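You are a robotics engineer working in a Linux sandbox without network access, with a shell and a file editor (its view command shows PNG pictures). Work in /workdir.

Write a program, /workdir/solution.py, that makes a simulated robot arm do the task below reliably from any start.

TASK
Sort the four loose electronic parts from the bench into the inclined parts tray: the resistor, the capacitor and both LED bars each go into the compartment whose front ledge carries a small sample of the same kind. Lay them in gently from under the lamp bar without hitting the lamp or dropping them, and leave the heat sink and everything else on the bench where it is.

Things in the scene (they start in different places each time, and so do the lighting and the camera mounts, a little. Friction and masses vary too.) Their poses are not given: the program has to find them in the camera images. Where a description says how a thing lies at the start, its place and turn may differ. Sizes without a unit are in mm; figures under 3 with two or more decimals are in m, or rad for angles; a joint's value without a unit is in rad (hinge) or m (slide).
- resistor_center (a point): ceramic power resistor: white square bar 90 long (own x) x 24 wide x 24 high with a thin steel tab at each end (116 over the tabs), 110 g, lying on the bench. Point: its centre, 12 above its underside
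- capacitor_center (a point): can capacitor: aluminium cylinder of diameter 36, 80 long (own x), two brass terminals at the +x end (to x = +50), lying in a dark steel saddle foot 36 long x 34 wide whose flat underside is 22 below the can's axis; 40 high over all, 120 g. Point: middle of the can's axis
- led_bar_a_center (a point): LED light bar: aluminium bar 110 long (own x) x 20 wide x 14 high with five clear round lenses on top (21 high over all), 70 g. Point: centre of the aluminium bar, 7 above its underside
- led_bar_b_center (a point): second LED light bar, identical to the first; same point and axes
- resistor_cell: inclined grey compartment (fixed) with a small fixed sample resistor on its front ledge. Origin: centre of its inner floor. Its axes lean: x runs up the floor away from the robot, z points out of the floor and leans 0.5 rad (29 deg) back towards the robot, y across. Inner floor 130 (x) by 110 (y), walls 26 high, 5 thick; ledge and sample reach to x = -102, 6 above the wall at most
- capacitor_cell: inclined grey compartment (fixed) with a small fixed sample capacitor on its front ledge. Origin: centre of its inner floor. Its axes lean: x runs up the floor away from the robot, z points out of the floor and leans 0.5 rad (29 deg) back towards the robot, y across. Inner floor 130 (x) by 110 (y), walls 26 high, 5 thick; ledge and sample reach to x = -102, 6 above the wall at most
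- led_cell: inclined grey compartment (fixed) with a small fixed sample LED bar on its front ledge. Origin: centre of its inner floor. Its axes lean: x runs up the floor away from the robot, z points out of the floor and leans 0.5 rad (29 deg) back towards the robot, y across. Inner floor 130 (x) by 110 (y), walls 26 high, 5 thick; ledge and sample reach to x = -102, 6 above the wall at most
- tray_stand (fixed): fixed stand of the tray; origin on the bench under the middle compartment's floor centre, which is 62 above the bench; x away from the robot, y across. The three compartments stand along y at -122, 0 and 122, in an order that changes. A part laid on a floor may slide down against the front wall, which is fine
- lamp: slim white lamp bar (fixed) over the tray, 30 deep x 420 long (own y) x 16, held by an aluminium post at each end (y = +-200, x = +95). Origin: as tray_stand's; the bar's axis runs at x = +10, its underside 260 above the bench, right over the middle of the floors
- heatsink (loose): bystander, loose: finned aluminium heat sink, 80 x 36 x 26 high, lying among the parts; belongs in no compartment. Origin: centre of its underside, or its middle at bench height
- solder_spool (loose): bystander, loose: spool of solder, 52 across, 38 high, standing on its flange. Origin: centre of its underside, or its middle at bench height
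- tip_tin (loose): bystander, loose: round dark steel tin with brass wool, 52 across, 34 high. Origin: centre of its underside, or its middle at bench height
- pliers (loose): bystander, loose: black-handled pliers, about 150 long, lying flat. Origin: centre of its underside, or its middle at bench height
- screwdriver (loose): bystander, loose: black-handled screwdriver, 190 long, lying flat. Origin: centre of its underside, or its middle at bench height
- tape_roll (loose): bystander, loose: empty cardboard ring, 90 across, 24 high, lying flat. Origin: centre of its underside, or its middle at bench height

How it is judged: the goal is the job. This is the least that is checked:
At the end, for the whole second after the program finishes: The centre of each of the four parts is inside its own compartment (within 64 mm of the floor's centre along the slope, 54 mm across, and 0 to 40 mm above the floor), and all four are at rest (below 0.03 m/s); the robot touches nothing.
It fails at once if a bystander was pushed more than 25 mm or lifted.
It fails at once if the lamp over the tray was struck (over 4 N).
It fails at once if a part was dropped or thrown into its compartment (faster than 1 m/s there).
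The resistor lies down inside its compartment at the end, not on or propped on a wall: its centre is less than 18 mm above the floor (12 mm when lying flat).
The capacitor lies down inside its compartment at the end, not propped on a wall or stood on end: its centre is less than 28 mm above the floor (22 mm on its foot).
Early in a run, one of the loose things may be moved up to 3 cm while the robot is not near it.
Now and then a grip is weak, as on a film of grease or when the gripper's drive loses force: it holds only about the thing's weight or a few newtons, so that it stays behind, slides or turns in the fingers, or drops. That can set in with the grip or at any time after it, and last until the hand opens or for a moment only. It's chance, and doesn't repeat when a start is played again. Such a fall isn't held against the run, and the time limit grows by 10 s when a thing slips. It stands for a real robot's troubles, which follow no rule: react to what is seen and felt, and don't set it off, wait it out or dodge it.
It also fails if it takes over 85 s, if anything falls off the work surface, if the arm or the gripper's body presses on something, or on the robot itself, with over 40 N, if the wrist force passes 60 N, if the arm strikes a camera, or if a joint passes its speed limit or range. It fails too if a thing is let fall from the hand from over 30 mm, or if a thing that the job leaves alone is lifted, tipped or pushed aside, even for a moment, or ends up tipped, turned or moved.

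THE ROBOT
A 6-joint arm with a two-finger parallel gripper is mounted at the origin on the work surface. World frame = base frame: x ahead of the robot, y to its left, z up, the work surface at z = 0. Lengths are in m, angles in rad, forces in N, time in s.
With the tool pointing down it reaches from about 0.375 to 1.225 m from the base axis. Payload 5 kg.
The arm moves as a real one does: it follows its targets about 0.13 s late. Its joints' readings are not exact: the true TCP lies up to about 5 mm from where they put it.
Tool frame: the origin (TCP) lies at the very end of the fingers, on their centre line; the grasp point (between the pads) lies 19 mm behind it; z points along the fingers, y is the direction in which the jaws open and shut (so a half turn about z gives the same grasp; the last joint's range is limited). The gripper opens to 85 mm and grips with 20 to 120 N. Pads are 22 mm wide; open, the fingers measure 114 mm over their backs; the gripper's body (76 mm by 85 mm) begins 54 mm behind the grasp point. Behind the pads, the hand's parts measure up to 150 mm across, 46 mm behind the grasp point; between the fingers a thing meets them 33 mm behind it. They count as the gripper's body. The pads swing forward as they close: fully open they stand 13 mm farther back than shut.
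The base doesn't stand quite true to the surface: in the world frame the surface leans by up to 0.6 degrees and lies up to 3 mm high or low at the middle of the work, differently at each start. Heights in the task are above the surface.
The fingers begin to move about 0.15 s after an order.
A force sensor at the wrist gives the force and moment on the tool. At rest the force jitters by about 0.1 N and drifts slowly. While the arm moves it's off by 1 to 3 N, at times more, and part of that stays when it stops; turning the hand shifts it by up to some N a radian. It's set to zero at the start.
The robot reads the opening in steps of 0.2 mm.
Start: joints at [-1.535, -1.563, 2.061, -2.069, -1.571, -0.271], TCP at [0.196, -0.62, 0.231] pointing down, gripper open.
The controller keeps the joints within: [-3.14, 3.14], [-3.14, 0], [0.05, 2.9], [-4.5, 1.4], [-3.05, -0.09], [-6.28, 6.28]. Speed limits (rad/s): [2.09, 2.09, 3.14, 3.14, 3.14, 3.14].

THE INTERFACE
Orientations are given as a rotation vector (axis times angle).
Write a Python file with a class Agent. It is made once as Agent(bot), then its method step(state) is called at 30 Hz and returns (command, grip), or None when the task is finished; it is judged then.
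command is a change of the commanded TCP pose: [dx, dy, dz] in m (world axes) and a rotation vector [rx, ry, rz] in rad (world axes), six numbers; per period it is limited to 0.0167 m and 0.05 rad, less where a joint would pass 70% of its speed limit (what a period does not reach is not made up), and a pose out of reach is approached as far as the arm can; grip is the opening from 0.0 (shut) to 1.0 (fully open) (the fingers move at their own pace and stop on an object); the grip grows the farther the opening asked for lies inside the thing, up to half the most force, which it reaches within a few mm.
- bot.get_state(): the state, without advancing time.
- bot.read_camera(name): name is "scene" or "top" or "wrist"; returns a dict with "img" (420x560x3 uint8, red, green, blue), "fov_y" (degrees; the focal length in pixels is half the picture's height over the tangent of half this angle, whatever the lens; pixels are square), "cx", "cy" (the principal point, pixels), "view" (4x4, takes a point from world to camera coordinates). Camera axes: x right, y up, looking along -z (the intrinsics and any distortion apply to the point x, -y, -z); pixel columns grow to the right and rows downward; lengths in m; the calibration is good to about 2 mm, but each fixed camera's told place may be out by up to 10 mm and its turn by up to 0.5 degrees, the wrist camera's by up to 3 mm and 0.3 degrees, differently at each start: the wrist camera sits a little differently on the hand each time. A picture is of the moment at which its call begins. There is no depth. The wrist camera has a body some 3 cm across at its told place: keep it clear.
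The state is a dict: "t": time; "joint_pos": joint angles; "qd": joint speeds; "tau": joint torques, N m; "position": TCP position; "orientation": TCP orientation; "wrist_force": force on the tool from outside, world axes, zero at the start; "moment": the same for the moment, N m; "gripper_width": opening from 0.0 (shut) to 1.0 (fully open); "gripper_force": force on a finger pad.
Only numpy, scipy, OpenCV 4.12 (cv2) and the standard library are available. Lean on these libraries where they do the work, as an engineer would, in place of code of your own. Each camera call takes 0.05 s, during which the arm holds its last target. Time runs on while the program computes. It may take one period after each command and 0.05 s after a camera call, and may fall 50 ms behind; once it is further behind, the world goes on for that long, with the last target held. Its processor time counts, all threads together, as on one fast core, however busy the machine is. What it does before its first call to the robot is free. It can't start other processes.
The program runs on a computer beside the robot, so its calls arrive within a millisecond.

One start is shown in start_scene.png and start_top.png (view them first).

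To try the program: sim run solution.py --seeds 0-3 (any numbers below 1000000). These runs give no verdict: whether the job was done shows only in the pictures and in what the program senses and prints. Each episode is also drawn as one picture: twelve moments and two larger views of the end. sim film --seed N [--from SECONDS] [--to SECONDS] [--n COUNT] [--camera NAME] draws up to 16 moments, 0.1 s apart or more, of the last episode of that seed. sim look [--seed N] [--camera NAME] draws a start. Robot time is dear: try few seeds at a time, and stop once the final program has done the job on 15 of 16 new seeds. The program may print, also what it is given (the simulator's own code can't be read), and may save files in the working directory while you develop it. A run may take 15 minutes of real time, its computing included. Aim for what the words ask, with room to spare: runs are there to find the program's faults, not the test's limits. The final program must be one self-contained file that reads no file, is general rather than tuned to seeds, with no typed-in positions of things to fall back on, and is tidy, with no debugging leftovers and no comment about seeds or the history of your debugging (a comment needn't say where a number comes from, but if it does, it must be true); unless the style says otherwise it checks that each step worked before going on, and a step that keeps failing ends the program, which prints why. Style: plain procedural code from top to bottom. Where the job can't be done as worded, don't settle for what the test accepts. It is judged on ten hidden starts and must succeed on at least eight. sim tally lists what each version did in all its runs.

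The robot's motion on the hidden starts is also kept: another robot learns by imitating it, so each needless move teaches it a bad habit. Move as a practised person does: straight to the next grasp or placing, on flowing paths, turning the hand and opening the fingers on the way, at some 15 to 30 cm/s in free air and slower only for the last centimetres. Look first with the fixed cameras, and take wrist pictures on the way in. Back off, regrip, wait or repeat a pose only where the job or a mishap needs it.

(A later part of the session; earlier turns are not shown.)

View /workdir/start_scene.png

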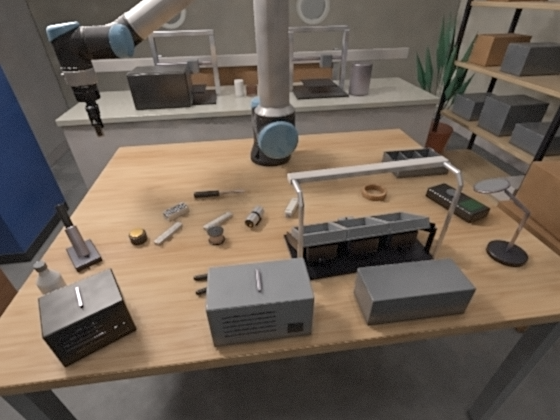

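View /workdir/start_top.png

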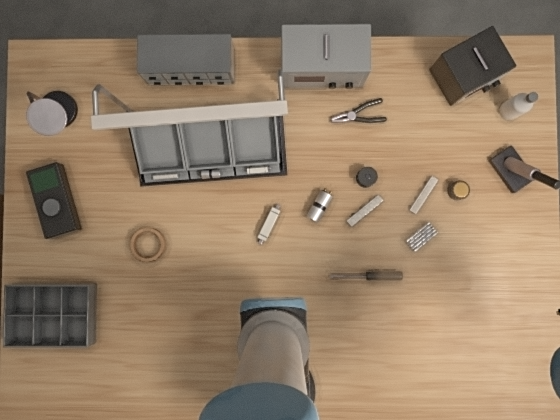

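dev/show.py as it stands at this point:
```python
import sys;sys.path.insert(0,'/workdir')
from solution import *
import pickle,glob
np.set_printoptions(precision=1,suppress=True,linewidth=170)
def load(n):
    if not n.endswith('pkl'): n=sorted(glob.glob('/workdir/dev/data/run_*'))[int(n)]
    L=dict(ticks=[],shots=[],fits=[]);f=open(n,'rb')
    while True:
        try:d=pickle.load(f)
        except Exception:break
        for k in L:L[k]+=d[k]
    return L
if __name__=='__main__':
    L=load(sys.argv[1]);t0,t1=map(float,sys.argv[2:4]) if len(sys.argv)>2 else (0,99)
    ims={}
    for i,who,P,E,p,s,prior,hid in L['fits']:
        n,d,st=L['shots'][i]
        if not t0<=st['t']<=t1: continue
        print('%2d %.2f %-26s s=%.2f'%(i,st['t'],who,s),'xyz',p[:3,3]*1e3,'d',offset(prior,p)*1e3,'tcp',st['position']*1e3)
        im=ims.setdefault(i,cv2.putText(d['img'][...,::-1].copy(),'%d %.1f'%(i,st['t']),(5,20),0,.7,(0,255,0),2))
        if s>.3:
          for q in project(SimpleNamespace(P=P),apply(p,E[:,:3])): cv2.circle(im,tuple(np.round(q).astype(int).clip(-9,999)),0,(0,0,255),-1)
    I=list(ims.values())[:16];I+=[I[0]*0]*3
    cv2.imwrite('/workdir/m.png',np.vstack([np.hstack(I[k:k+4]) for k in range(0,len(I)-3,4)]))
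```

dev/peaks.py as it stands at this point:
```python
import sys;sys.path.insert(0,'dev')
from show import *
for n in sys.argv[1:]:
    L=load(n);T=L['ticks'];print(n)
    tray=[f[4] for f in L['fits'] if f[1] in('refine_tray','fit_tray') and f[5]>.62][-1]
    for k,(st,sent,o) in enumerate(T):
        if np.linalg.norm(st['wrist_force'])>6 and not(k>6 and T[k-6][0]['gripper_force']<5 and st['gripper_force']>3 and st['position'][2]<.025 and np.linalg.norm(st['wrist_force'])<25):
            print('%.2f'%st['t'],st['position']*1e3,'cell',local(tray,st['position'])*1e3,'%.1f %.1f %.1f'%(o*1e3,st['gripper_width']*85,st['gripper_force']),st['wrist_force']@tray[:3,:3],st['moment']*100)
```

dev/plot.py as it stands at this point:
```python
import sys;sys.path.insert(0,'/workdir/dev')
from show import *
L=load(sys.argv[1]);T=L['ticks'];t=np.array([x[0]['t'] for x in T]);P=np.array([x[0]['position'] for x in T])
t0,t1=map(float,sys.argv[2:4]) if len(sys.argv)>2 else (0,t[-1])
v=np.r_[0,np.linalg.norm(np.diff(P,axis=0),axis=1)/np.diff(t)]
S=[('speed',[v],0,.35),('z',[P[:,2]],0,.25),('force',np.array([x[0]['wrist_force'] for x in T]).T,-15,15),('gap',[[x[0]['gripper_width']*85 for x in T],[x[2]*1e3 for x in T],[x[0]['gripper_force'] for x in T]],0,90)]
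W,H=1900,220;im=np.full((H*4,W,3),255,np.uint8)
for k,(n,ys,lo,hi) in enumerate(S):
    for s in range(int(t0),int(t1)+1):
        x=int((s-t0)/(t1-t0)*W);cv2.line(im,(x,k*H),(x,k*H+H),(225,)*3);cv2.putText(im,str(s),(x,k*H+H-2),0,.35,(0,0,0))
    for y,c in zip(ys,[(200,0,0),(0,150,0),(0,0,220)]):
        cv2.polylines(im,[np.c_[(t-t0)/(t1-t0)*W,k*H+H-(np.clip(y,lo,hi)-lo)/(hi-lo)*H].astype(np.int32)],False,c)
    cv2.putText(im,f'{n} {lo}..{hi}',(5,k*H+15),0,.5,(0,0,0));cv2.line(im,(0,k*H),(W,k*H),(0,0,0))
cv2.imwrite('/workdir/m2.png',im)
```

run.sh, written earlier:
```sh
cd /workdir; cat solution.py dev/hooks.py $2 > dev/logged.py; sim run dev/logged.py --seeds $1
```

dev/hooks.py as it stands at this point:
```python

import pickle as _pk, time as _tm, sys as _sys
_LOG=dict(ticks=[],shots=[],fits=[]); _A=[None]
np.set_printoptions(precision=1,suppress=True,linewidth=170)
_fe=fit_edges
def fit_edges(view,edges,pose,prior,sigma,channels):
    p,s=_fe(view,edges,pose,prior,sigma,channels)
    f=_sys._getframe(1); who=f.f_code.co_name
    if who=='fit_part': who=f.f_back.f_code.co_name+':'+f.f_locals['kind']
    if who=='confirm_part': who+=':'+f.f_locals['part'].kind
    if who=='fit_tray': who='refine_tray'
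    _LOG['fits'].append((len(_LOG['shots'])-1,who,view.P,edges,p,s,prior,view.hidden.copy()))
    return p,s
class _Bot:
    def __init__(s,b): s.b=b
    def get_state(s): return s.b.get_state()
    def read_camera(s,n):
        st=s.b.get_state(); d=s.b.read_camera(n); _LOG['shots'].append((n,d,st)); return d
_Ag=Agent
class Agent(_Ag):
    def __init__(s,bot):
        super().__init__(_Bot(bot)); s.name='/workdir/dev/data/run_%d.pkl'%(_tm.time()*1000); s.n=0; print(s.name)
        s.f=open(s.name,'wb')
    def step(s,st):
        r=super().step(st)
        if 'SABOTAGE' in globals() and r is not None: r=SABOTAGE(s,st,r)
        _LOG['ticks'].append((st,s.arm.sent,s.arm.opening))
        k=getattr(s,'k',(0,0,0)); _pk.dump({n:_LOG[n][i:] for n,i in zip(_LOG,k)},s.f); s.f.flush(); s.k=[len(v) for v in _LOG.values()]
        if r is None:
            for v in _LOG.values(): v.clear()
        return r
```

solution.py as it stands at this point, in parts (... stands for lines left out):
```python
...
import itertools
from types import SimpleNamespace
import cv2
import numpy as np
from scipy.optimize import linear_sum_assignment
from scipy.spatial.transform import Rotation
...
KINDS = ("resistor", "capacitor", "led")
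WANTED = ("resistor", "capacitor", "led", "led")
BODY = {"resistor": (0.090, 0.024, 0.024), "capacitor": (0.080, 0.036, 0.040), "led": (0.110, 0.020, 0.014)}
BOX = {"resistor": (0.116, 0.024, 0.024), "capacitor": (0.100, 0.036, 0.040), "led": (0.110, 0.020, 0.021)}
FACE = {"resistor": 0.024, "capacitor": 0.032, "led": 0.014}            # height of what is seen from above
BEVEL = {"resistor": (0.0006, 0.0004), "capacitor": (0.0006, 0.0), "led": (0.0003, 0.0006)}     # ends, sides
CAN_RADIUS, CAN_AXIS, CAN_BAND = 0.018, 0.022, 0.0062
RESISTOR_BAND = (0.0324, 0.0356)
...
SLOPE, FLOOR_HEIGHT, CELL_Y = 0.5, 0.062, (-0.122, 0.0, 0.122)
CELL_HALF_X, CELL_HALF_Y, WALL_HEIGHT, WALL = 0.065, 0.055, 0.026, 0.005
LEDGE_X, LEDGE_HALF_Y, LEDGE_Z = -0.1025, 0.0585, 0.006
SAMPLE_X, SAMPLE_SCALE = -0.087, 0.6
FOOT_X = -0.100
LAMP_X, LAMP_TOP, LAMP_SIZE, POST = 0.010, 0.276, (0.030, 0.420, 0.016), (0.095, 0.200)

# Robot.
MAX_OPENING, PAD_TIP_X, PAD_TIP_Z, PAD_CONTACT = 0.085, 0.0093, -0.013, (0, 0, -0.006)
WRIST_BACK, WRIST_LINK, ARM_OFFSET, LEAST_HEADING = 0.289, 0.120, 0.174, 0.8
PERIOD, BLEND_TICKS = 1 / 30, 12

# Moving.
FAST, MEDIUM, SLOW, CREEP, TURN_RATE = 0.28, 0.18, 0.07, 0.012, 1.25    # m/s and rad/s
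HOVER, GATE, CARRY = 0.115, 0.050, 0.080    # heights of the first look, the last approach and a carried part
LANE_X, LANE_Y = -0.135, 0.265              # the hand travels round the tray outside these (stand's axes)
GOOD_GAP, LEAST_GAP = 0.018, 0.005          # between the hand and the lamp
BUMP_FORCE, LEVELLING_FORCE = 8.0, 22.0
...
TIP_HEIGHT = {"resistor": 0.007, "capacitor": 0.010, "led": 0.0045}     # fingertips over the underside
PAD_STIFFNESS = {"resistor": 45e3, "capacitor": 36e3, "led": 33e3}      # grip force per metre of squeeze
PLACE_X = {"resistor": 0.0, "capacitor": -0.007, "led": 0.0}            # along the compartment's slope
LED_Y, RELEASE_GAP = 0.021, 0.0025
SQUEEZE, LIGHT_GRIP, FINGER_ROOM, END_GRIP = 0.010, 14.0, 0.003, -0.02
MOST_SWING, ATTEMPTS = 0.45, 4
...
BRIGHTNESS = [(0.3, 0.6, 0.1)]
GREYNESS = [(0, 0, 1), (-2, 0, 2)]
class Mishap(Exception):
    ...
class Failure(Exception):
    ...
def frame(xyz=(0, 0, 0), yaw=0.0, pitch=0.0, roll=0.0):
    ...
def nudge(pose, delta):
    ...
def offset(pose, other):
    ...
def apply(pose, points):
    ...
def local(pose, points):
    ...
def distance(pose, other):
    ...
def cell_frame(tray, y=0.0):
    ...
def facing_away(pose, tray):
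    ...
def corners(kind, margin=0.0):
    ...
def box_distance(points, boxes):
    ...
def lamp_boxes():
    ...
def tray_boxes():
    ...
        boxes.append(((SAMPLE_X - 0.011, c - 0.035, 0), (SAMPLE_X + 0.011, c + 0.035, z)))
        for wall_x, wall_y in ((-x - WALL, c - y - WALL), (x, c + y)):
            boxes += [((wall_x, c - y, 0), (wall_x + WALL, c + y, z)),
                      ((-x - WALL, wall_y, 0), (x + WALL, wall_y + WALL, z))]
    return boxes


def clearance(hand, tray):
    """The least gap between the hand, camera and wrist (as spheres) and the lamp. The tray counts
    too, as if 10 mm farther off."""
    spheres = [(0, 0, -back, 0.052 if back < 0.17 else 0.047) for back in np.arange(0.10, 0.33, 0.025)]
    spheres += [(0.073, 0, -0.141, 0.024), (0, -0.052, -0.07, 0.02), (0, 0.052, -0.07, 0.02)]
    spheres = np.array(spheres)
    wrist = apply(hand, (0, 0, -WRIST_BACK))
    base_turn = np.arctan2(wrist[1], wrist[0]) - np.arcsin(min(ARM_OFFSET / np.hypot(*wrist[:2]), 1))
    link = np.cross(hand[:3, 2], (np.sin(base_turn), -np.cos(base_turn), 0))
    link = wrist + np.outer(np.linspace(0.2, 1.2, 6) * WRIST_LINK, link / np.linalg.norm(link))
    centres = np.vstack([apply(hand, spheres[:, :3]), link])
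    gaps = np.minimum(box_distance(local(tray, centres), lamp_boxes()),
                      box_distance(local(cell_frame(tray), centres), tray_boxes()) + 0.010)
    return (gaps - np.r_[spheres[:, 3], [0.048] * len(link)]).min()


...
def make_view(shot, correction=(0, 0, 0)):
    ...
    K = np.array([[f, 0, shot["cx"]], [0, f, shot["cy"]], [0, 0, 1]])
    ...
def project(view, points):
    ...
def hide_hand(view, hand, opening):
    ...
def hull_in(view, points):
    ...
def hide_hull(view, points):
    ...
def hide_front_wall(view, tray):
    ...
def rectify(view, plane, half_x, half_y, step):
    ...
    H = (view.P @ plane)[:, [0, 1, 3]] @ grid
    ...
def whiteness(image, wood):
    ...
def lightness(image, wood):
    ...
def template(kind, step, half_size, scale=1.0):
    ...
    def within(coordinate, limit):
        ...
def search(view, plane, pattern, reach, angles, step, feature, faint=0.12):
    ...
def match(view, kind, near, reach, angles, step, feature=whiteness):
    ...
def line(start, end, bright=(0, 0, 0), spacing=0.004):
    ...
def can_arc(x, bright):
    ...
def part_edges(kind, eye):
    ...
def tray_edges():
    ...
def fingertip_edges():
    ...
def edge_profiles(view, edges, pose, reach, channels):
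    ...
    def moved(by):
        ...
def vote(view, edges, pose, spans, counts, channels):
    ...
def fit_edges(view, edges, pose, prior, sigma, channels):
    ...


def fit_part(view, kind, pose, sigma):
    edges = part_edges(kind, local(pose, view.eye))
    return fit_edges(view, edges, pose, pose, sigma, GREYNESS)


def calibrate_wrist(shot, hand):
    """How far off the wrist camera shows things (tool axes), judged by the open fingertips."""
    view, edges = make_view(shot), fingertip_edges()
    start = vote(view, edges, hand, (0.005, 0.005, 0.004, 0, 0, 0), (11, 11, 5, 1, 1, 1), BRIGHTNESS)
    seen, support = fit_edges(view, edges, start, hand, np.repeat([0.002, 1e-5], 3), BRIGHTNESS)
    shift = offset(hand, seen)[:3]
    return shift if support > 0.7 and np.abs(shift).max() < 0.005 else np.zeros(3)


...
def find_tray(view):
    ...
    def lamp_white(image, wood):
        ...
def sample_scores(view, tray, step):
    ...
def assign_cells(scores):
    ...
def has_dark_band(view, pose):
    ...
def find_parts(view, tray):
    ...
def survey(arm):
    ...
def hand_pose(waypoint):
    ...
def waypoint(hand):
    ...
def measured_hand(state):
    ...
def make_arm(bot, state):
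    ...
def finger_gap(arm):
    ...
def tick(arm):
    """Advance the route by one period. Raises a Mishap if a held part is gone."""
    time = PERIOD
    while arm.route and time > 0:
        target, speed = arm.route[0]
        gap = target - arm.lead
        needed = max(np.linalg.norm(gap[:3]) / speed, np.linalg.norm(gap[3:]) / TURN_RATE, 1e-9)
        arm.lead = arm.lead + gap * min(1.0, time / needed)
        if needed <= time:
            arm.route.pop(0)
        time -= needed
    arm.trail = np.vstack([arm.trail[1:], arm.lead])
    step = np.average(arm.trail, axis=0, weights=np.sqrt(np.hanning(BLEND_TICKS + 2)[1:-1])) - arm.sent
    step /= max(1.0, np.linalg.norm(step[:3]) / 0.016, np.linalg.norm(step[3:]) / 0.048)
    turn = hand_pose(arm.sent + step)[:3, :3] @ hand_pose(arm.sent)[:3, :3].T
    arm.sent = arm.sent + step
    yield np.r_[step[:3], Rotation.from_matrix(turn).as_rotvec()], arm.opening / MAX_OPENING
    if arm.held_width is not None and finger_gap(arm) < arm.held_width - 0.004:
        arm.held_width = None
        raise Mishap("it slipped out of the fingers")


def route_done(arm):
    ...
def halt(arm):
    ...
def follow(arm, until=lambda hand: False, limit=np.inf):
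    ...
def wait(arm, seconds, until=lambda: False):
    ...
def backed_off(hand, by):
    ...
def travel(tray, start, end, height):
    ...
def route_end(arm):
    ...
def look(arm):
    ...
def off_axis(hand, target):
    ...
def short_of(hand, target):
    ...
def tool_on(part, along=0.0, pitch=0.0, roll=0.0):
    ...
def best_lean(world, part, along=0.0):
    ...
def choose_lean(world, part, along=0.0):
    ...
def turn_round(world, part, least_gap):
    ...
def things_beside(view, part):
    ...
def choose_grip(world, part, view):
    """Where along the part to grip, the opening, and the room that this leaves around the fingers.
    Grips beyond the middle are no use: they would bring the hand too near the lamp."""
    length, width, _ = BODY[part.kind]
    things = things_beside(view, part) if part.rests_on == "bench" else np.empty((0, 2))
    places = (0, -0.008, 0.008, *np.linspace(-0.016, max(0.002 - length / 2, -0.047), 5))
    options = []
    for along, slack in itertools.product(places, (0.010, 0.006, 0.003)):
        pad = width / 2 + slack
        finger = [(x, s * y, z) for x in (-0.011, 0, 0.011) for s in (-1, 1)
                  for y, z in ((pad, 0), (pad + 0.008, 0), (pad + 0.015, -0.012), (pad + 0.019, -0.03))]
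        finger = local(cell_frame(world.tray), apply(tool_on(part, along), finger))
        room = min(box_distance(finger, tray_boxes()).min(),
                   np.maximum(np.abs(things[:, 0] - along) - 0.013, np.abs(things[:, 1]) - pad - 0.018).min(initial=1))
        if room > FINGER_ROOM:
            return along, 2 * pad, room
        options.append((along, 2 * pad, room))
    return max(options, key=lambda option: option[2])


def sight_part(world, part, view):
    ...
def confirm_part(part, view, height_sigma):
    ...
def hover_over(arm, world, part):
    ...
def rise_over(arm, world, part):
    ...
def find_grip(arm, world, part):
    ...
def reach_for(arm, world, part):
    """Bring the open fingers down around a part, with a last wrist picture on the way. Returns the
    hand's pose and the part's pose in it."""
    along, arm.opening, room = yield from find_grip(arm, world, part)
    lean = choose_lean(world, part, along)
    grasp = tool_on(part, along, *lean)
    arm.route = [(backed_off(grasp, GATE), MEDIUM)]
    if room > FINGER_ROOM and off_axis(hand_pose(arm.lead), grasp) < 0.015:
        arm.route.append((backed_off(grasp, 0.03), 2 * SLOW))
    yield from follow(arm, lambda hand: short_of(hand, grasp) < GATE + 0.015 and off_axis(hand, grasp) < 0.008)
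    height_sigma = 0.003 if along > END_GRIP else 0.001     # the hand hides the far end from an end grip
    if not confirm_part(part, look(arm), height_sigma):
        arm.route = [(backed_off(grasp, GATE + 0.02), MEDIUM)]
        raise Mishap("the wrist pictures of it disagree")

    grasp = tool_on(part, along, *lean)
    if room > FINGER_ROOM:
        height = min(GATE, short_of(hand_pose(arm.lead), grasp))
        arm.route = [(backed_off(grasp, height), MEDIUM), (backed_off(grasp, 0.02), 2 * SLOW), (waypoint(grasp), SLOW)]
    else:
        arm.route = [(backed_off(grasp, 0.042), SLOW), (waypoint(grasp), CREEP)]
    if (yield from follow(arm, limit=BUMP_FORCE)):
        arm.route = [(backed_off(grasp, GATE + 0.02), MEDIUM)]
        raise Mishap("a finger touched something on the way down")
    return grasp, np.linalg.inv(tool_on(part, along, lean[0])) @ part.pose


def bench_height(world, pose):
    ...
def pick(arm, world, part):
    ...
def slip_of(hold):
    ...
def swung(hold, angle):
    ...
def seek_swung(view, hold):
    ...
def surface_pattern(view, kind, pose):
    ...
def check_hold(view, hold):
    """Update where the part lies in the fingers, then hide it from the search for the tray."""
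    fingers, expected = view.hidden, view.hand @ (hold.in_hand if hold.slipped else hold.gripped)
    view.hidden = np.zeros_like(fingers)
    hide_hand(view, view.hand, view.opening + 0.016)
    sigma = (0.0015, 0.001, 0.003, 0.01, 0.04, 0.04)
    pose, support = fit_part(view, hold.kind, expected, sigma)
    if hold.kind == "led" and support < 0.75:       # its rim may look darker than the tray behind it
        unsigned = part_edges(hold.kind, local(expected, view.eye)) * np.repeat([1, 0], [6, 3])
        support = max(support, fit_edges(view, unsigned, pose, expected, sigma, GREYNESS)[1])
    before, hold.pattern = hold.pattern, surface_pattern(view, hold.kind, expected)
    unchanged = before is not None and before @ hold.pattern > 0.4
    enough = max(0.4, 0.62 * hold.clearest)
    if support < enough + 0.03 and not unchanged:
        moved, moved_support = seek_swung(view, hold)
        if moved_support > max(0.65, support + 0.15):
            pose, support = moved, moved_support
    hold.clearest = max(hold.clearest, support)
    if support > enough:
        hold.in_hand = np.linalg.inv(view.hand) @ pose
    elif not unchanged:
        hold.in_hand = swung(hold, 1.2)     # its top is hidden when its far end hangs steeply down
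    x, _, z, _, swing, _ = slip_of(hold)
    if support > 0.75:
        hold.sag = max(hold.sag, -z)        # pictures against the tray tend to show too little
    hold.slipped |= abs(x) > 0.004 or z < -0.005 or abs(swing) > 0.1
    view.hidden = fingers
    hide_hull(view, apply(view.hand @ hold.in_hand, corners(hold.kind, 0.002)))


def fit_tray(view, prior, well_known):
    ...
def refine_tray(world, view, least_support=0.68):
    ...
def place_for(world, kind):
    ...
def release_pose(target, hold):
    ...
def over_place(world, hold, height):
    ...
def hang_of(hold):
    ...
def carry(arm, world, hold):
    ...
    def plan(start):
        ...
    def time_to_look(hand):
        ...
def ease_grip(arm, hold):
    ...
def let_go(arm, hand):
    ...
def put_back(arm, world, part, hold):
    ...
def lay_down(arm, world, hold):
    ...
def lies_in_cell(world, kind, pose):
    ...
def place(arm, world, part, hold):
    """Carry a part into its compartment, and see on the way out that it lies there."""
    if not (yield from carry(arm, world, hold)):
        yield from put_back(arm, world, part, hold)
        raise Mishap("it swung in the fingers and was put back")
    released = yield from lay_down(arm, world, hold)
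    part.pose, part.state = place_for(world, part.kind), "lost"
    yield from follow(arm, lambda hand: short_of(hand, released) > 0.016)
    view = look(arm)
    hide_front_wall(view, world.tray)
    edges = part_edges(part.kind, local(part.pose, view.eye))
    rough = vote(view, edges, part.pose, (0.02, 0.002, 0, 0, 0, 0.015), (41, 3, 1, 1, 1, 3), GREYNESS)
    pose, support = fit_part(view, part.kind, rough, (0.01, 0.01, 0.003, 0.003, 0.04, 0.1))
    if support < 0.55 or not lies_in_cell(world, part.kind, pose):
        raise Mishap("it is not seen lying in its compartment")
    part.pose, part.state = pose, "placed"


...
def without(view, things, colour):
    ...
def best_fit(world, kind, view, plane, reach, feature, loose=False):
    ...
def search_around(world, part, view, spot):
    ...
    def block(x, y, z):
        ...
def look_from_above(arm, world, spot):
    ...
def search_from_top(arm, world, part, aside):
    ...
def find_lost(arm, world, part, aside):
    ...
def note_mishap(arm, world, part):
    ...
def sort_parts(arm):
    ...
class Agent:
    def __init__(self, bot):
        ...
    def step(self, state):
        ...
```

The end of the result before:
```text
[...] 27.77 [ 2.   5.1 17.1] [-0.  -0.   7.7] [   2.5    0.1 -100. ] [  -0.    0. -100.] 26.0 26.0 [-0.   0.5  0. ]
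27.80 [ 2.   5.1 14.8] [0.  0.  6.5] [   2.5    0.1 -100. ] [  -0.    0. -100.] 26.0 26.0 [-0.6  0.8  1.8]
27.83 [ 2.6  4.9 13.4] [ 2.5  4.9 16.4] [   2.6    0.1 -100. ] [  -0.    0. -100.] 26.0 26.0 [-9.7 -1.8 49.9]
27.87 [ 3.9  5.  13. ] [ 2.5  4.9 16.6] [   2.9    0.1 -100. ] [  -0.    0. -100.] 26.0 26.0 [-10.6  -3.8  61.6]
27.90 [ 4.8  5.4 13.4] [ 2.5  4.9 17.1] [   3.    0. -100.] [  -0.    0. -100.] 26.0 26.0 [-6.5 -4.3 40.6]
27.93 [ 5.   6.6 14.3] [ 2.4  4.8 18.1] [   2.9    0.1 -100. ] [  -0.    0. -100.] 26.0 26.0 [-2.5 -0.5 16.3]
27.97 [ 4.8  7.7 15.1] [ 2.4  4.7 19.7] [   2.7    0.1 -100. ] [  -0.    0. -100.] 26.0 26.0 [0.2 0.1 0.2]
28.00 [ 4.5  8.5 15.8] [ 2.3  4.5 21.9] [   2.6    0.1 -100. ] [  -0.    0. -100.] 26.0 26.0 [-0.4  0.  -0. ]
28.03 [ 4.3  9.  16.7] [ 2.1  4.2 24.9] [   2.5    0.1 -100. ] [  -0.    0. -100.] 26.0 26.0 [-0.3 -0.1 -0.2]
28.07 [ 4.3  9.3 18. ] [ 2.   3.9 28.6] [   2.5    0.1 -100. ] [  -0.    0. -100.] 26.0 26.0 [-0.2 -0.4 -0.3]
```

```bash
cd /workdir && cat > dev/t26.py <<'E'
import sys;sys.path.insert(0,'/workdir/dev')
from show import *
from scipy.optimize import least_squares
N=len(glob.glob('/workdir/dev/data/run_*'))
D=[]
for n in range(16,N):
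    T=load(str(n))['ticks'];t=np.array([s['t'] for s,_,_ in T]);S=np.array([x for _,x,_ in T]);M=np.array([waypoint(measured_hand(s)) for s,_,_ in T]);Q=np.array([s['qd'] for s,_,_ in T])
    v=np.abs(Q)/[2.09,2.09,3.14,3.14,3.14,3.14]
    print(n,'peak',v.max(0)*100,'t',t[v.max(1).argmax()],'end drift',(M-S)[-1]*1e3)
    D.append((t,S,M))
def model(t,S,a,b):
    # two first-order lags, integrated finely
    x=S[0].copy();y=x.copy();out=[y.copy()]
    for k in range(1,len(t)):
        n=max(1,round((t[k]-t[k-1])*300));h=(t[k]-t[k-1])/n
        for _ in range(n): x+=(S[k-1]-x)*(1-np.exp(-h/a));y+=(x-y)*(1-np.exp(-h/b))
        out.append(y.copy())
    return np.array(out)
t,S,M=D[-3]
r=least_squares(lambda p:(model(t,S,*p)-M)[:,:3].ravel()*1e3,[.05,.08]);print(r.x*1e3)
for t,S,M in D:
    e=(model(t,S,*r.x)-M);print(np.abs(e).max(0)*1e3,e.std(0)*1e3)
t,S,M=D[-1];e=model(t,S,*r.x)-M
for k in range(0,len(t),6):
    if 16<t[k]<28: print('%.1f'%t[k],e[k]*1e3)
E
OMP_NUM_THREADS=1 python3 dev/t26.py
```

```text
16 peak [32.3 26.4 10.3 42.9 15.5 53.9] t 2.5 end drift [ 2.4  0.6 -4.1  0.1 -0.2 -0.4]
17 peak [28.7 21.8 10.7 39.2 12.7 52.5] t 2.675 end drift [ 2.4  0.7 -4.1  0.1  0.1 -0.4]
18 peak [28.1 23.4 11.  42.2 10.4 47.8] t 2.525 end drift [ 2.5  0.2 -4.1  0.1 -0.1 -0.4]
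19 peak [30.1 22.5 14.8 41.1  8.9 46.6] t 2.6917 end drift [ 2.5  0.3 -4.1  0.1 -0.1 -0.4]
20 peak [21.  19.8 10.9 36.  15.2 53.5] t 2.0167 end drift [ 1.8  0.5 -3.4  0.  -0.   0. ]
21 peak [28.5 21.9  9.2 39.6  8.9 51.6] t 2.5917 end drift [ 2.5  0.2 -4.1  0.1  0.1 -0.4]
22 peak [28.1 23.4 11.1 42.5 10.4 47.8] t 2.2167 end drift [ 2.5  0.2 -4.1  0.1 -0.1 -0.4]
23 peak [24.8 22.4 14.3 40.4 16.6 53.5] t 2.025 end drift [ 2.4  0.7 -4.1  0.1  0.  -0.4]
24 peak [28.4 22.   9.4 39.6  9.  51.6] t 2.5917 end drift [ 2.5  0.2 -4.1  0.1  0.1 -0.4]
25 peak [29.1 23.6 15.2 42.5 13.1 47.3] t 2.1 end drift [ 2.5  0.3 -4.1  0.1 -0.1 -0.4]
26 peak [32.2 25.1 13.7 42.7 12.3 51.2] t 2.7333 end drift [ 2.5  0.4 -4.1  0.1 -0.  -0.4]
27 peak [33.1 26.9 15.2 42.3 13.1 44.6] t 3.275 end drift [ 2.4  0.6 -4.1  0.1  0.1 -0.4]
28 peak [38.1 54.5 18.1 68.7 13.9 50.5] t 24.7667 end drift [  7.1   3.2  -3.8   6.3   3.8 -24.8]
[71. 71.]
[1.  2.3 2.1 9.1 2.9 5.4] [0.3 0.5 0.5 2.3 0.6 1.1]
[1.1 2.4 2.1 6.3 2.6 4.4] [0.4 0.6 0.5 1.4 0.6 1.1]
[1.4 2.4 2.  8.3 2.  4.5] [0.4 0.5 0.5 1.7 0.4 1.2]
[2.  2.4 2.1 6.4 2.1 6.3] [0.5 0.5 0.5 1.5 0.5 1.2]
[1.5 2.2 1.9 8.8 2.2 3.7] [0.4 0.4 0.5 2.  0.4 0.7]
[1.1 2.4 2.2 5.8 1.9 4.2] [0.4 0.6 0.5 1.4 0.4 1.1]
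[1.4 2.4 2.  8.3 2.  4.5] [0.4 0.5 0.5 1.7 0.5 1.2]
[2.2 2.2 2.1 8.7 2.3 4.4] [0.5 0.4 0.5 2.2 0.5 1. ]
[1.1 2.4 2.2 5.8 1.9 4.2] [0.4 0.6 0.5 1.4 0.4 1.1]
[2.3 2.4 2.  5.4 2.3 4.8] [0.4 0.6 0.5 1.3 0.6 1.2]
[1.5 2.4 2.  7.8 2.3 5.5] [0.4 0.5 0.5 1.7 0.6 1.3]
[2.3 2.4 2.1 6.2 2.7 3.9] [0.5 0.5 0.5 1.5 0.6 1. ]
[ 6.6  3.7  2.4  8.2 17.2 27.2] [ 2.2  1.4  0.6  3.1  5.  10.4]
16.0 [-0.3 -0.   0.6  0.1 -0.1 -0.4]
16.3 [-0.8 -0.1  0.9  0.5 -0.   0.5]
16.5 [-0.8 -0.4 -0.3  3.7 -0.3  3.2]
16.7 [-0.7  0.2 -0.1  2.4  1.3  2.2]
16.9 [ 0.5 -0.1  0.6  0.5  2.7 -1.7]
17.1 [ 0.8  0.1  0.1 -0.6  2.2 -2.6]
17.3 [ 1.2  1.4 -0.4 -1.2  0.4 -3.1]
17.5 [ 0.4  1.  -0.5 -1.4 -0.3 -1.1]
17.7 [-0.2  0.5 -0.5 -1.8 -0.3 -0.1]
17.9 [-0.4  0.4 -0.4 -1.8 -0.3 -0. ]
18.1 [-0.8  0.5 -0.6 -2.9 -0.3  0.1]
18.3 [-1.9  0.7 -1.5 -5.4 -0.5  0.1]
18.5 [-0.8  0.2 -0.9 -1.8  0.1  0.4]
18.8 [ 0.1 -0.   0.  -0.  -0.3 -0.4]
19.0 [ 0.   0.   0.2  0.1 -0.1 -0.1]
19.2 [ 0.  -0.1  0.3 -0.1 -0.  -0.1]
19.4 [ 0.1 -0.2  0.6  0.  -0.2 -0.3]
19.6 [ 0.1 -0.1  0.2  0.  -0.1 -0.1]
19.8 [-0.2  0.1 -0.2 -0.   0.2  0.5]
20.0 [ 0.3 -0.3  1.1  0.1 -0.3 -0.6]
20.2 [-0.3 -0.   0.5 -1.  -0.4 -0.5]
20.4 [-2.4  0.6 -0.3 -5.5 -0.6  0.2]
20.6 [-0.5  0.4 -0.6 -0.8 -0.1  0.2]
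20.8 [ 0.4  0.2 -0.5  1.   0.1  0.1]
21.1 [-0.1  0.1 -0.2 -1.8 -0.5 -0.4]
21.3 [-0.2  0.8 -0.5 -1.9 -0.3 -0.4]
21.5 [ 1.5  1.1 -0.7  1.2  0.6 -1. ]
21.7 [ 0.3  0.  -0.3  1.7  0.9 -0.1]
21.9 [-0.4  1.6  0.  -5.4  0.4 -1.9]
22.1 [-0.4  0.1  0.1 -0.1  1.4 -0.9]
22.3 [ 0.5 -0.8  0.4  1.3  2.8 -2.7]
22.5 [-0.7 -0.2  0.6  1.3  2.6  0. ]
22.8 [-0.2  0.5  0.3 -1.5  1.4 -2.5]
23.0 [-0.9 -0.4 -0.4  2.7 -0.2  3.5]
23.2 [-0.4 -0.1  0.2  0.6 -0.2  0.6]
23.4 [-0.2 -0.   0.6  0.1  0.  -0.4]
23.6 [-0.2 -0.   0.3  0.   0.  -0.2]
23.8 [-0.1 -0.   0.2  0.   0.  -0.1]
24.0 [-0.3  0.   0.3  0.1  0.1 -0.1]
24.2 [-0.6  0.   0.6  0.1  0.  -0.4]
24.4 [-1.1 -0.3  0.4 -0.5 -0.3  2.2]
24.6 [-1.9 -0.6 -0.3 -2.  -0.   7.3]
24.8 [-5.1 -2.2  0.5 -5.   0.8 20.2]
25.0 [-4.3 -2.9  0.1 -5.6  2.7 19.7]
25.2 [-4.9 -2.7 -0.2 -5.3  2.8 22.9]
25.4 [-5.2 -2.6 -0.3 -5.   3.7 24.1]
25.6 [-4.9 -2.4 -0.4 -5.1  5.  23.8]
25.8 [-3.9 -2.  -0.5 -5.   6.1 22.5]
26.0 [-4.3 -2.3 -0.8 -5.2  7.2 22.9]
26.2 [-4.8 -2.5 -0.7 -5.4  8.5 23. ]
26.4 [-4.9 -2.6 -0.6 -5.4 10.  22.5]
26.6 [-5.1 -2.5 -0.7 -5.3 11.4 21.9]
26.8 [-6.4 -1.7 -1.7 -4.1 13.1 22. ]
27.1 [-5.6 -2.3 -1.7 -5.9 13.5 21.6]
27.3 [-4.5 -3.  -0.1 -5.9 13.  20.1]
27.5 [-4.6 -2.9 -0.1 -5.6 13.4 20.6]
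27.7 [-4.6 -2.9 -0.  -6.  13.4 20.6]
27.9 [-5.8 -1.4 -1.1 -5.7 16.4 23.8]
```

```bash
cd /workdir && cp solution.py dev/v_116.py && python3 - <<'E'
s=open('solution.py').read()
def rep(a,b):
    global s
    assert s.count(a)==1,(s.count(a),a)
    s=s.replace(a,b)
rep('''def clearance(hand, tray):''','''def wrist_of(hand):
    """For a hand's pose: the base joint's angle, the shoulder's axis, the place where the last two
    joints' axes meet, and the direction from there along the wrist link."""
    wrist = apply(hand, (0, 0, -WRIST_BACK))
    base_turn = np.arctan2(wrist[1], wrist[0]) - np.arcsin(min(ARM_OFFSET / np.hypot(*wrist[:2]), 1))
    axis = np.array([np.sin(base_turn), -np.cos(base_turn), 0])
    link = np.cross(hand[:3, 2], axis)
    return base_turn, axis, wrist, link / np.linalg.norm(link)


def joint_angles(hand):
    """The six joints' angles for a hand's pose, each up to its sign and zero."""
    base_turn, axis, wrist, link = wrist_of(hand)
    outward = np.cross((0, 0, 1), axis)
    end = wrist + WRIST_LINK * link - (0, 0, SHOULDER_HEIGHT)
    reach, rise = end @ outward, end[2]
    elbow = np.arccos(np.clip((reach ** 2 + rise ** 2 - UPPER_ARM ** 2 - FOREARM ** 2) / (2 * UPPER_ARM * FOREARM), -1, 1))
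    shoulder = np.arctan2(rise, reach) + np.arctan2(FOREARM * np.sin(elbow), UPPER_ARM + FOREARM * np.cos(elbow))
    return np.array([base_turn, shoulder, elbow, np.arctan2(link[2], link @ outward) - shoulder + elbow,
                     np.arccos(hand[:3, 2] @ axis), np.arctan2(link @ hand[:3, 0], link @ hand[:3, 1])])


def clearance(hand, tray):''')
rep('''    elbow = np.arccos(np.clip((reach ** 2 + rise ** 2 - UPPER_ARM ** 2 - FOREARM ** 2) / (2 * UPPER_ARM * FOREARM), -1, 1))
''','''    cosine = (reach ** 2 + rise ** 2 - UPPER_ARM ** 2 - FOREARM ** 2) / (2 * UPPER_ARM * FOREARM)
    elbow = np.arccos(np.clip(cosine, -1, 1))
''')
rep('''    spheres = np.array(spheres)
    wrist = apply(hand, (0, 0, -WRIST_BACK))
    base_turn = np.arctan2(wrist[1], wrist[0]) - np.arcsin(min(ARM_OFFSET / np.hypot(*wrist[:2]), 1))
    link = np.cross(hand[:3, 2], (np.sin(base_turn), -np.cos(base_turn), 0))
    link = wrist + np.outer(np.linspace(0.2, 1.2, 6) * WRIST_LINK, link / np.linalg.norm(link))
''','''    spheres = np.array(spheres)
    _, _, wrist, link = wrist_of(hand)
    link = wrist + np.outer(np.linspace(0.2, 1.2, 6) * WRIST_LINK, link)
''')
rep('''WRIST_BACK, WRIST_LINK, ARM_OFFSET, LEAST_HEADING = 0.289, 0.120, 0.174, 0.8
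PERIOD, BLEND_TICKS = 1 / 30, 12
''','''SHOULDER_HEIGHT, UPPER_ARM, FOREARM, ARM_OFFSET, WRIST_LINK, WRIST_BACK = 0.181, 0.613, 0.572, 0.174, 0.120, 0.289
JOINT_SPEEDS = np.array([2.09, 2.09, 3.14, 3.14, 3.14, 3.14])
PERIOD, BLEND_TICKS, LEAST_HEADING = 1 / 30, 12, 0.8
''')
rep('''    step /= max(1.0, np.linalg.norm(step[:3]) / 0.016, np.linalg.norm(step[3:]) / 0.048)
    turn = hand_pose(arm.sent + step)[:3, :3] @ hand_pose(arm.sent)[:3, :3].T
''','''    # Steps stay inside the controller's limits, since it would not make up what it cuts off.
    step /= max(1.0, np.linalg.norm(step[:3]) / 0.016, np.linalg.norm(step[3:]) / 0.048)
    now = hand_pose(arm.sent)
    joint_steps = np.sin(joint_angles(hand_pose(arm.sent + step)) - joint_angles(now))
    step /= max(1.0, np.abs(joint_steps / (0.63 * JOINT_SPEEDS * PERIOD)).max())
    turn = hand_pose(arm.sent + step)[:3, :3] @ now[:3, :3].T
''')
rep('''    places = (0, -0.008, 0.008, *np.linspace(-0.016, max(0.002 - length / 2, -0.047), 5))
    options = []
    for along, slack in itertools.product(places, (0.010, 0.006, 0.003)):
''','''    middle, towards_end = (0, -0.008, 0.008), np.linspace(-0.016, max(0.002 - length / 2, -0.047), 5)
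    grips = [(along, slack) for slack in (0.010, 0.006, 0.003) for along in middle]
    options = []
    for along, slack in grips + list(itertools.product(towards_end, (0.010, 0.006, 0.003))):
''')
rep('''        if room > FINGER_ROOM:
            return along, 2 * pad, room
        options.append((along, 2 * pad, room))
''','''        options.append((along, 2 * pad, min(room, 0.8 * slack)))
        if room > FINGER_ROOM:
            return options[-1]
''')
open('solution.py','w').write(s)
E
cat > dev/t27.py <<'E'
import sys;sys.path.insert(0,'/workdir/dev')
from show import *
import time
for n in ('-1','-2'):
    T=load(n)['ticks'];Q=np.array([s['joint_pos'] for s,_,_ in T]);J=np.unwrap([joint_angles(measured_hand(s)) for s,_,_ in T],axis=0)
    print(np.minimum(np.ptp(Q-J,axis=0),np.ptp(Q+J,axis=0))*1e3,'mrad; q3 max',Q[:,2].max().round(2))
    C=np.abs(np.sin(np.diff([joint_angles(hand_pose(x)) for _,x,_ in T],axis=0)))*30/JOINT_SPEEDS;print('commanded share',C.max(0)*100,(C.max(1)>.63).sum())
arm=make_arm(None,T[0][0]);t=time.process_time()
for _ in range(300): list(tick(arm))
print((time.process_time()-t)/300)
E
OMP_NUM_THREADS=1 python3 dev/t27.py; awk 'length>120{print FNR": "length}' solution.py; OMP_NUM_THREADS=1 python3 dev/t24.py | tail -22
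```

```text
[1.1 1.3 2.9 2.8 0.4 1. ] mrad; q3 max 2.82
commanded share [39.3 61.1 18.2 81.  15.  50.8] 13
[0.8 1.  2.1 1.3 0.3 0.8] mrad; q3 max 2.67
commanded share [33.6 27.6 15.8 45.4 14.7 44.9] 0
0.0006180858000000004
 [-0.162 -0.08  -1.267]
 [-0.163 -0.114 -1.457]]
0 led turned (0.2, 0.08) [ 0.117 -0.278  2.93 ] gap 0.021 min 0.013 at 152/247 part 0.010 q3 2.51
24 led turned (0.4, 0.08) [ 0.117 -0.254  2.832] gap 0.025 min 0.007 at 163/259 part 0.010 q3 2.57
64 resistor turned (0.4, 0.08) [ 0.103 -0.258  2.85 ] gap 0.023 min 0.007 at 151/249 part 0.007 q3 2.52
94 resistor turned (0.3, 0) [ 0.087 -0.259  2.166] gap 0.023 min 0.023 at 133/231 part 0.007 q3 2.89
94 led turned (0.4, 0) [ 0.102 -0.262  2.71 ] gap 0.026 min 0.011 at 153/248 part 0.010 q3 2.92
n T clear partclear q3 r q3d q1d q6d
[ 0.    21.233  0.007  0.007  2.475  0.117  0.288  0.514  1.415]
[99.    30.233  0.039  0.007  2.918  0.366  0.79   0.893  1.985]
[49.5   25.264  0.026  0.007  2.633  0.273  0.547  0.653  1.667]
[[24.    27.367  0.007  0.007  2.603  0.309  0.79   0.612  1.748]
 [64.    29.4    0.007  0.007  2.554  0.337  0.775  0.609  1.719]
 [94.    28.067  0.011  0.007  2.918  0.117  0.678  0.893  1.985]
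 [ 0.    25.8    0.013  0.007  2.61   0.291  0.629  0.649  1.817]
 [46.    27.967  0.015  0.007  2.519  0.354  0.571  0.568  1.597]]
[[94.    28.067  0.011  0.007  2.918  0.117  0.678  0.893  1.985]
 [66.    24.1    0.027  0.007  2.838  0.178  0.662  0.695  1.821]
 [89.    26.667  0.02   0.007  2.82   0.175  0.598  0.78   1.767]
 [72.    29.967  0.019  0.007  2.819  0.18   0.62   0.769  1.549]]
yaws [-90.619 -87.181 -87.181 -82.597 -49.366 -12.696 -12.696  -9.259]
turned [82]
```

```bash
cd /workdir && python3 - <<'E'
s=open('solution.py').read()
def rep(a,b):
    global s
    assert s.count(a)==1,(s.count(a),a)
    s=s.replace(a,b)
rep('''    sigma = (0.0015, 0.001, 0.003, 0.01, 0.04, 0.04)
    pose, support = fit_part(view, hold.kind, expected, sigma)
    if hold.kind == "led" and support < 0.75:       # its rim may look darker than the tray behind it
        unsigned = part_edges(hold.kind, local(expected, view.eye)) * np.repeat([1, 0], [6, 3])
        support = max(support, fit_edges(view, unsigned, pose, expected, sigma, GREYNESS)[1])
''','''    pose, support = fit_part_in_shade(view, hold.kind, expected, (0.0015, 0.001, 0.003, 0.01, 0.04, 0.04))
''')
rep('''def calibrate_wrist(''','''def fit_part_in_shade(view, kind, prior, sigma):
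    """As fit_part, but allowing that an LED bar's rim may look darker than what is behind it."""
    pose, support = fit_part(view, kind, prior, sigma)
    if kind == "led" and support < 0.75:
        unsigned = part_edges(kind, local(pose, view.eye)) * np.repeat([1, 0], [6, 3])
        support = max(support, fit_edges(view, unsigned, pose, prior, sigma, GREYNESS)[1])
    return pose, support


def calibrate_wrist(''')
rep("pose, support = fit_part(view, part.kind, rough, (0.01, 0.01, 0.003, 0.003, 0.04, 0.1))","pose, support = fit_part_in_shade(view, part.kind, rough, (0.01, 0.01, 0.003, 0.003, 0.04, 0.1))")
open('solution.py','w').write(s)
s=open('dev/hooks.py').read()
rep("    if who=='fit_part': who=f.f_back.f_code.co_name+':'+f.f_locals['kind']","    if who=='fit_part':\n        g=f.f_back\n        if g.f_code.co_name=='fit_part_in_shade': g=g.f_back\n        who=g.f_code.co_name+':'+f.f_locals['kind']")
open('dev/hooks.py','w').write(s)
E
bash dev/run.sh 118; python3 dev/show.py -1 17 40 | cut -c1-110; python3 dev/peaks.py -1; OMP_NUM_THREADS=1 python3 dev/t26.py | sed -n '14p;29p'; python3 dev/plot.py -1
```

View /workdir/m2.png

```text
seed 118: ran (34.41 s, 0.44 s of it while the program computed)
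  peaks (forces smoothed over 0.04 s; joint_speed as a share of its limit): {'wrist_N': 10.01, 'joint_speed': 0.63}
  printed:
    /workdir/dev/data/run_1799224263695.pkl
    9.4 s: resistor lies in its compartment
    16.3 s: capacitor lies in its compartment
    24.4 s: led lies in its compartment
    32.7 s: led lies in its compartment
seed 118 drawn, picture: /workdir/pics/film_56_118.png
1 run
16 18.41 confirm_part:led           s=0.99 xyz [ 679.6 -149.4   -0.2] d [ 0.3 -0.8 -0.2 -0.1  0.3 -4.9] tcp [ 
17 18.79 confirm_part:led           s=1.00 xyz [ 679.6 -149.3   -0.8] d [ 0.1 -0.1 -0.6 -0.   0.5  2.5] tcp [ 
18 20.38 check_hold:led             s=1.00 xyz [ 680.6 -155.4   32.8] d [ 0.2  0.  -0.5  0.2 -1.6 -2.6] tcp [ 
19 21.16 check_hold:led             s=0.80 xyz [ 519.6 -138.6   77.3] d [ -0.1   0.1  -0.4  -0.  -10.   -7.9] 
20 21.94 check_hold:led             s=0.59 xyz [397.5 -31.8  91.2] d [ -0.2   0.4   0.4  -0.2 -16.   -1. ] tcp
20 21.94 fit_part_in_shade          s=0.69 xyz [397.4 -32.3  92. ] d [-0.8  0.2  1.2  0.1 -8.6 -4.6] tcp [398.
21 22.76 check_hold:led             s=0.69 xyz [436.8 143.1  97.4] d [ 0.2  0.2 -0.7 -0.5 -0.7 -2.1] tcp [434.
21 22.76 fit_part_in_shade          s=0.73 xyz [436.1 143.   98.4] d [-0.2  0.2  0.4 -0.7  2.2  9.2] tcp [434.
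21 22.76 refine_tray                s=0.95 xyz [513.3 157.5  63.4] d [ 0.8  1.   0.4  1.9 -1.  -1.4] tcp [434.
22 24.38 place:led                  s=0.53 xyz [503.1 175.5  58.3] d [  3.3   0.   -0.6  -0.2  18.7 -13. ] tcp
22 24.38 fit_part_in_shade          s=0.66 xyz [501.1 175.9  58.5] d [ 1.7  0.6  0.6  0.  11.2  1.4] tcp [496.
23 26.99 confirm_part:led           s=1.00 xyz [ 653.6 -273.2   -0.6] d [ -0.4  -0.1  -0.6   0.    0.2 -24.6] 
24 27.38 confirm_part:led           s=1.00 xyz [ 653.5 -273.2   -0.9] d [-0.1 -0.1 -0.3 -0.   0.2  2.1] tcp [ 
25 28.96 check_hold:led             s=0.93 xyz [ 652.5 -272.8   32.1] d [  0.5  -0.1  -1.7   0.1 -14.6  -4.3] 
26 29.74 check_hold:led             s=0.95 xyz [ 513.7 -184.8   68.9] d [ 0.7  0.  -3.1 -0.1 -3.1  0.7] tcp [ 
27 30.43 check_hold:led             s=0.89 xyz [411.1 -60.   80.4] d [ 0.6  0.1 -2.3 -0.1 -0.9 -1.4] tcp [402.
28 31.14 check_hold:led             s=0.89 xyz [444.1 100.3  95.6] d [ 0.5 -0.  -1.2 -0.1 -0.2 -9.2] tcp [434.
28 31.14 refine_tray                s=0.94 xyz [513.3 157.1  63.4] d [-0.1 -0.4  0.  -0.7  0.1  0.5] tcp [434.
29 32.73 place:led                  s=0.79 xyz [499.2 134.3  56.4] d [-1.8 -0.2  2.  -0.   3.7 -6.3] tcp [496.
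-1
29 peak [38.1 51.9 18.  63.3 13.9 50.5] t 24.9917 end drift [ 2.5  0.3 -4.1  0.1 -0.  -0.5]
[2.4 2.3 2.2 8.2 4.6 6.2] [0.6 0.5 0.5 1.6 0.8 1.2]
```

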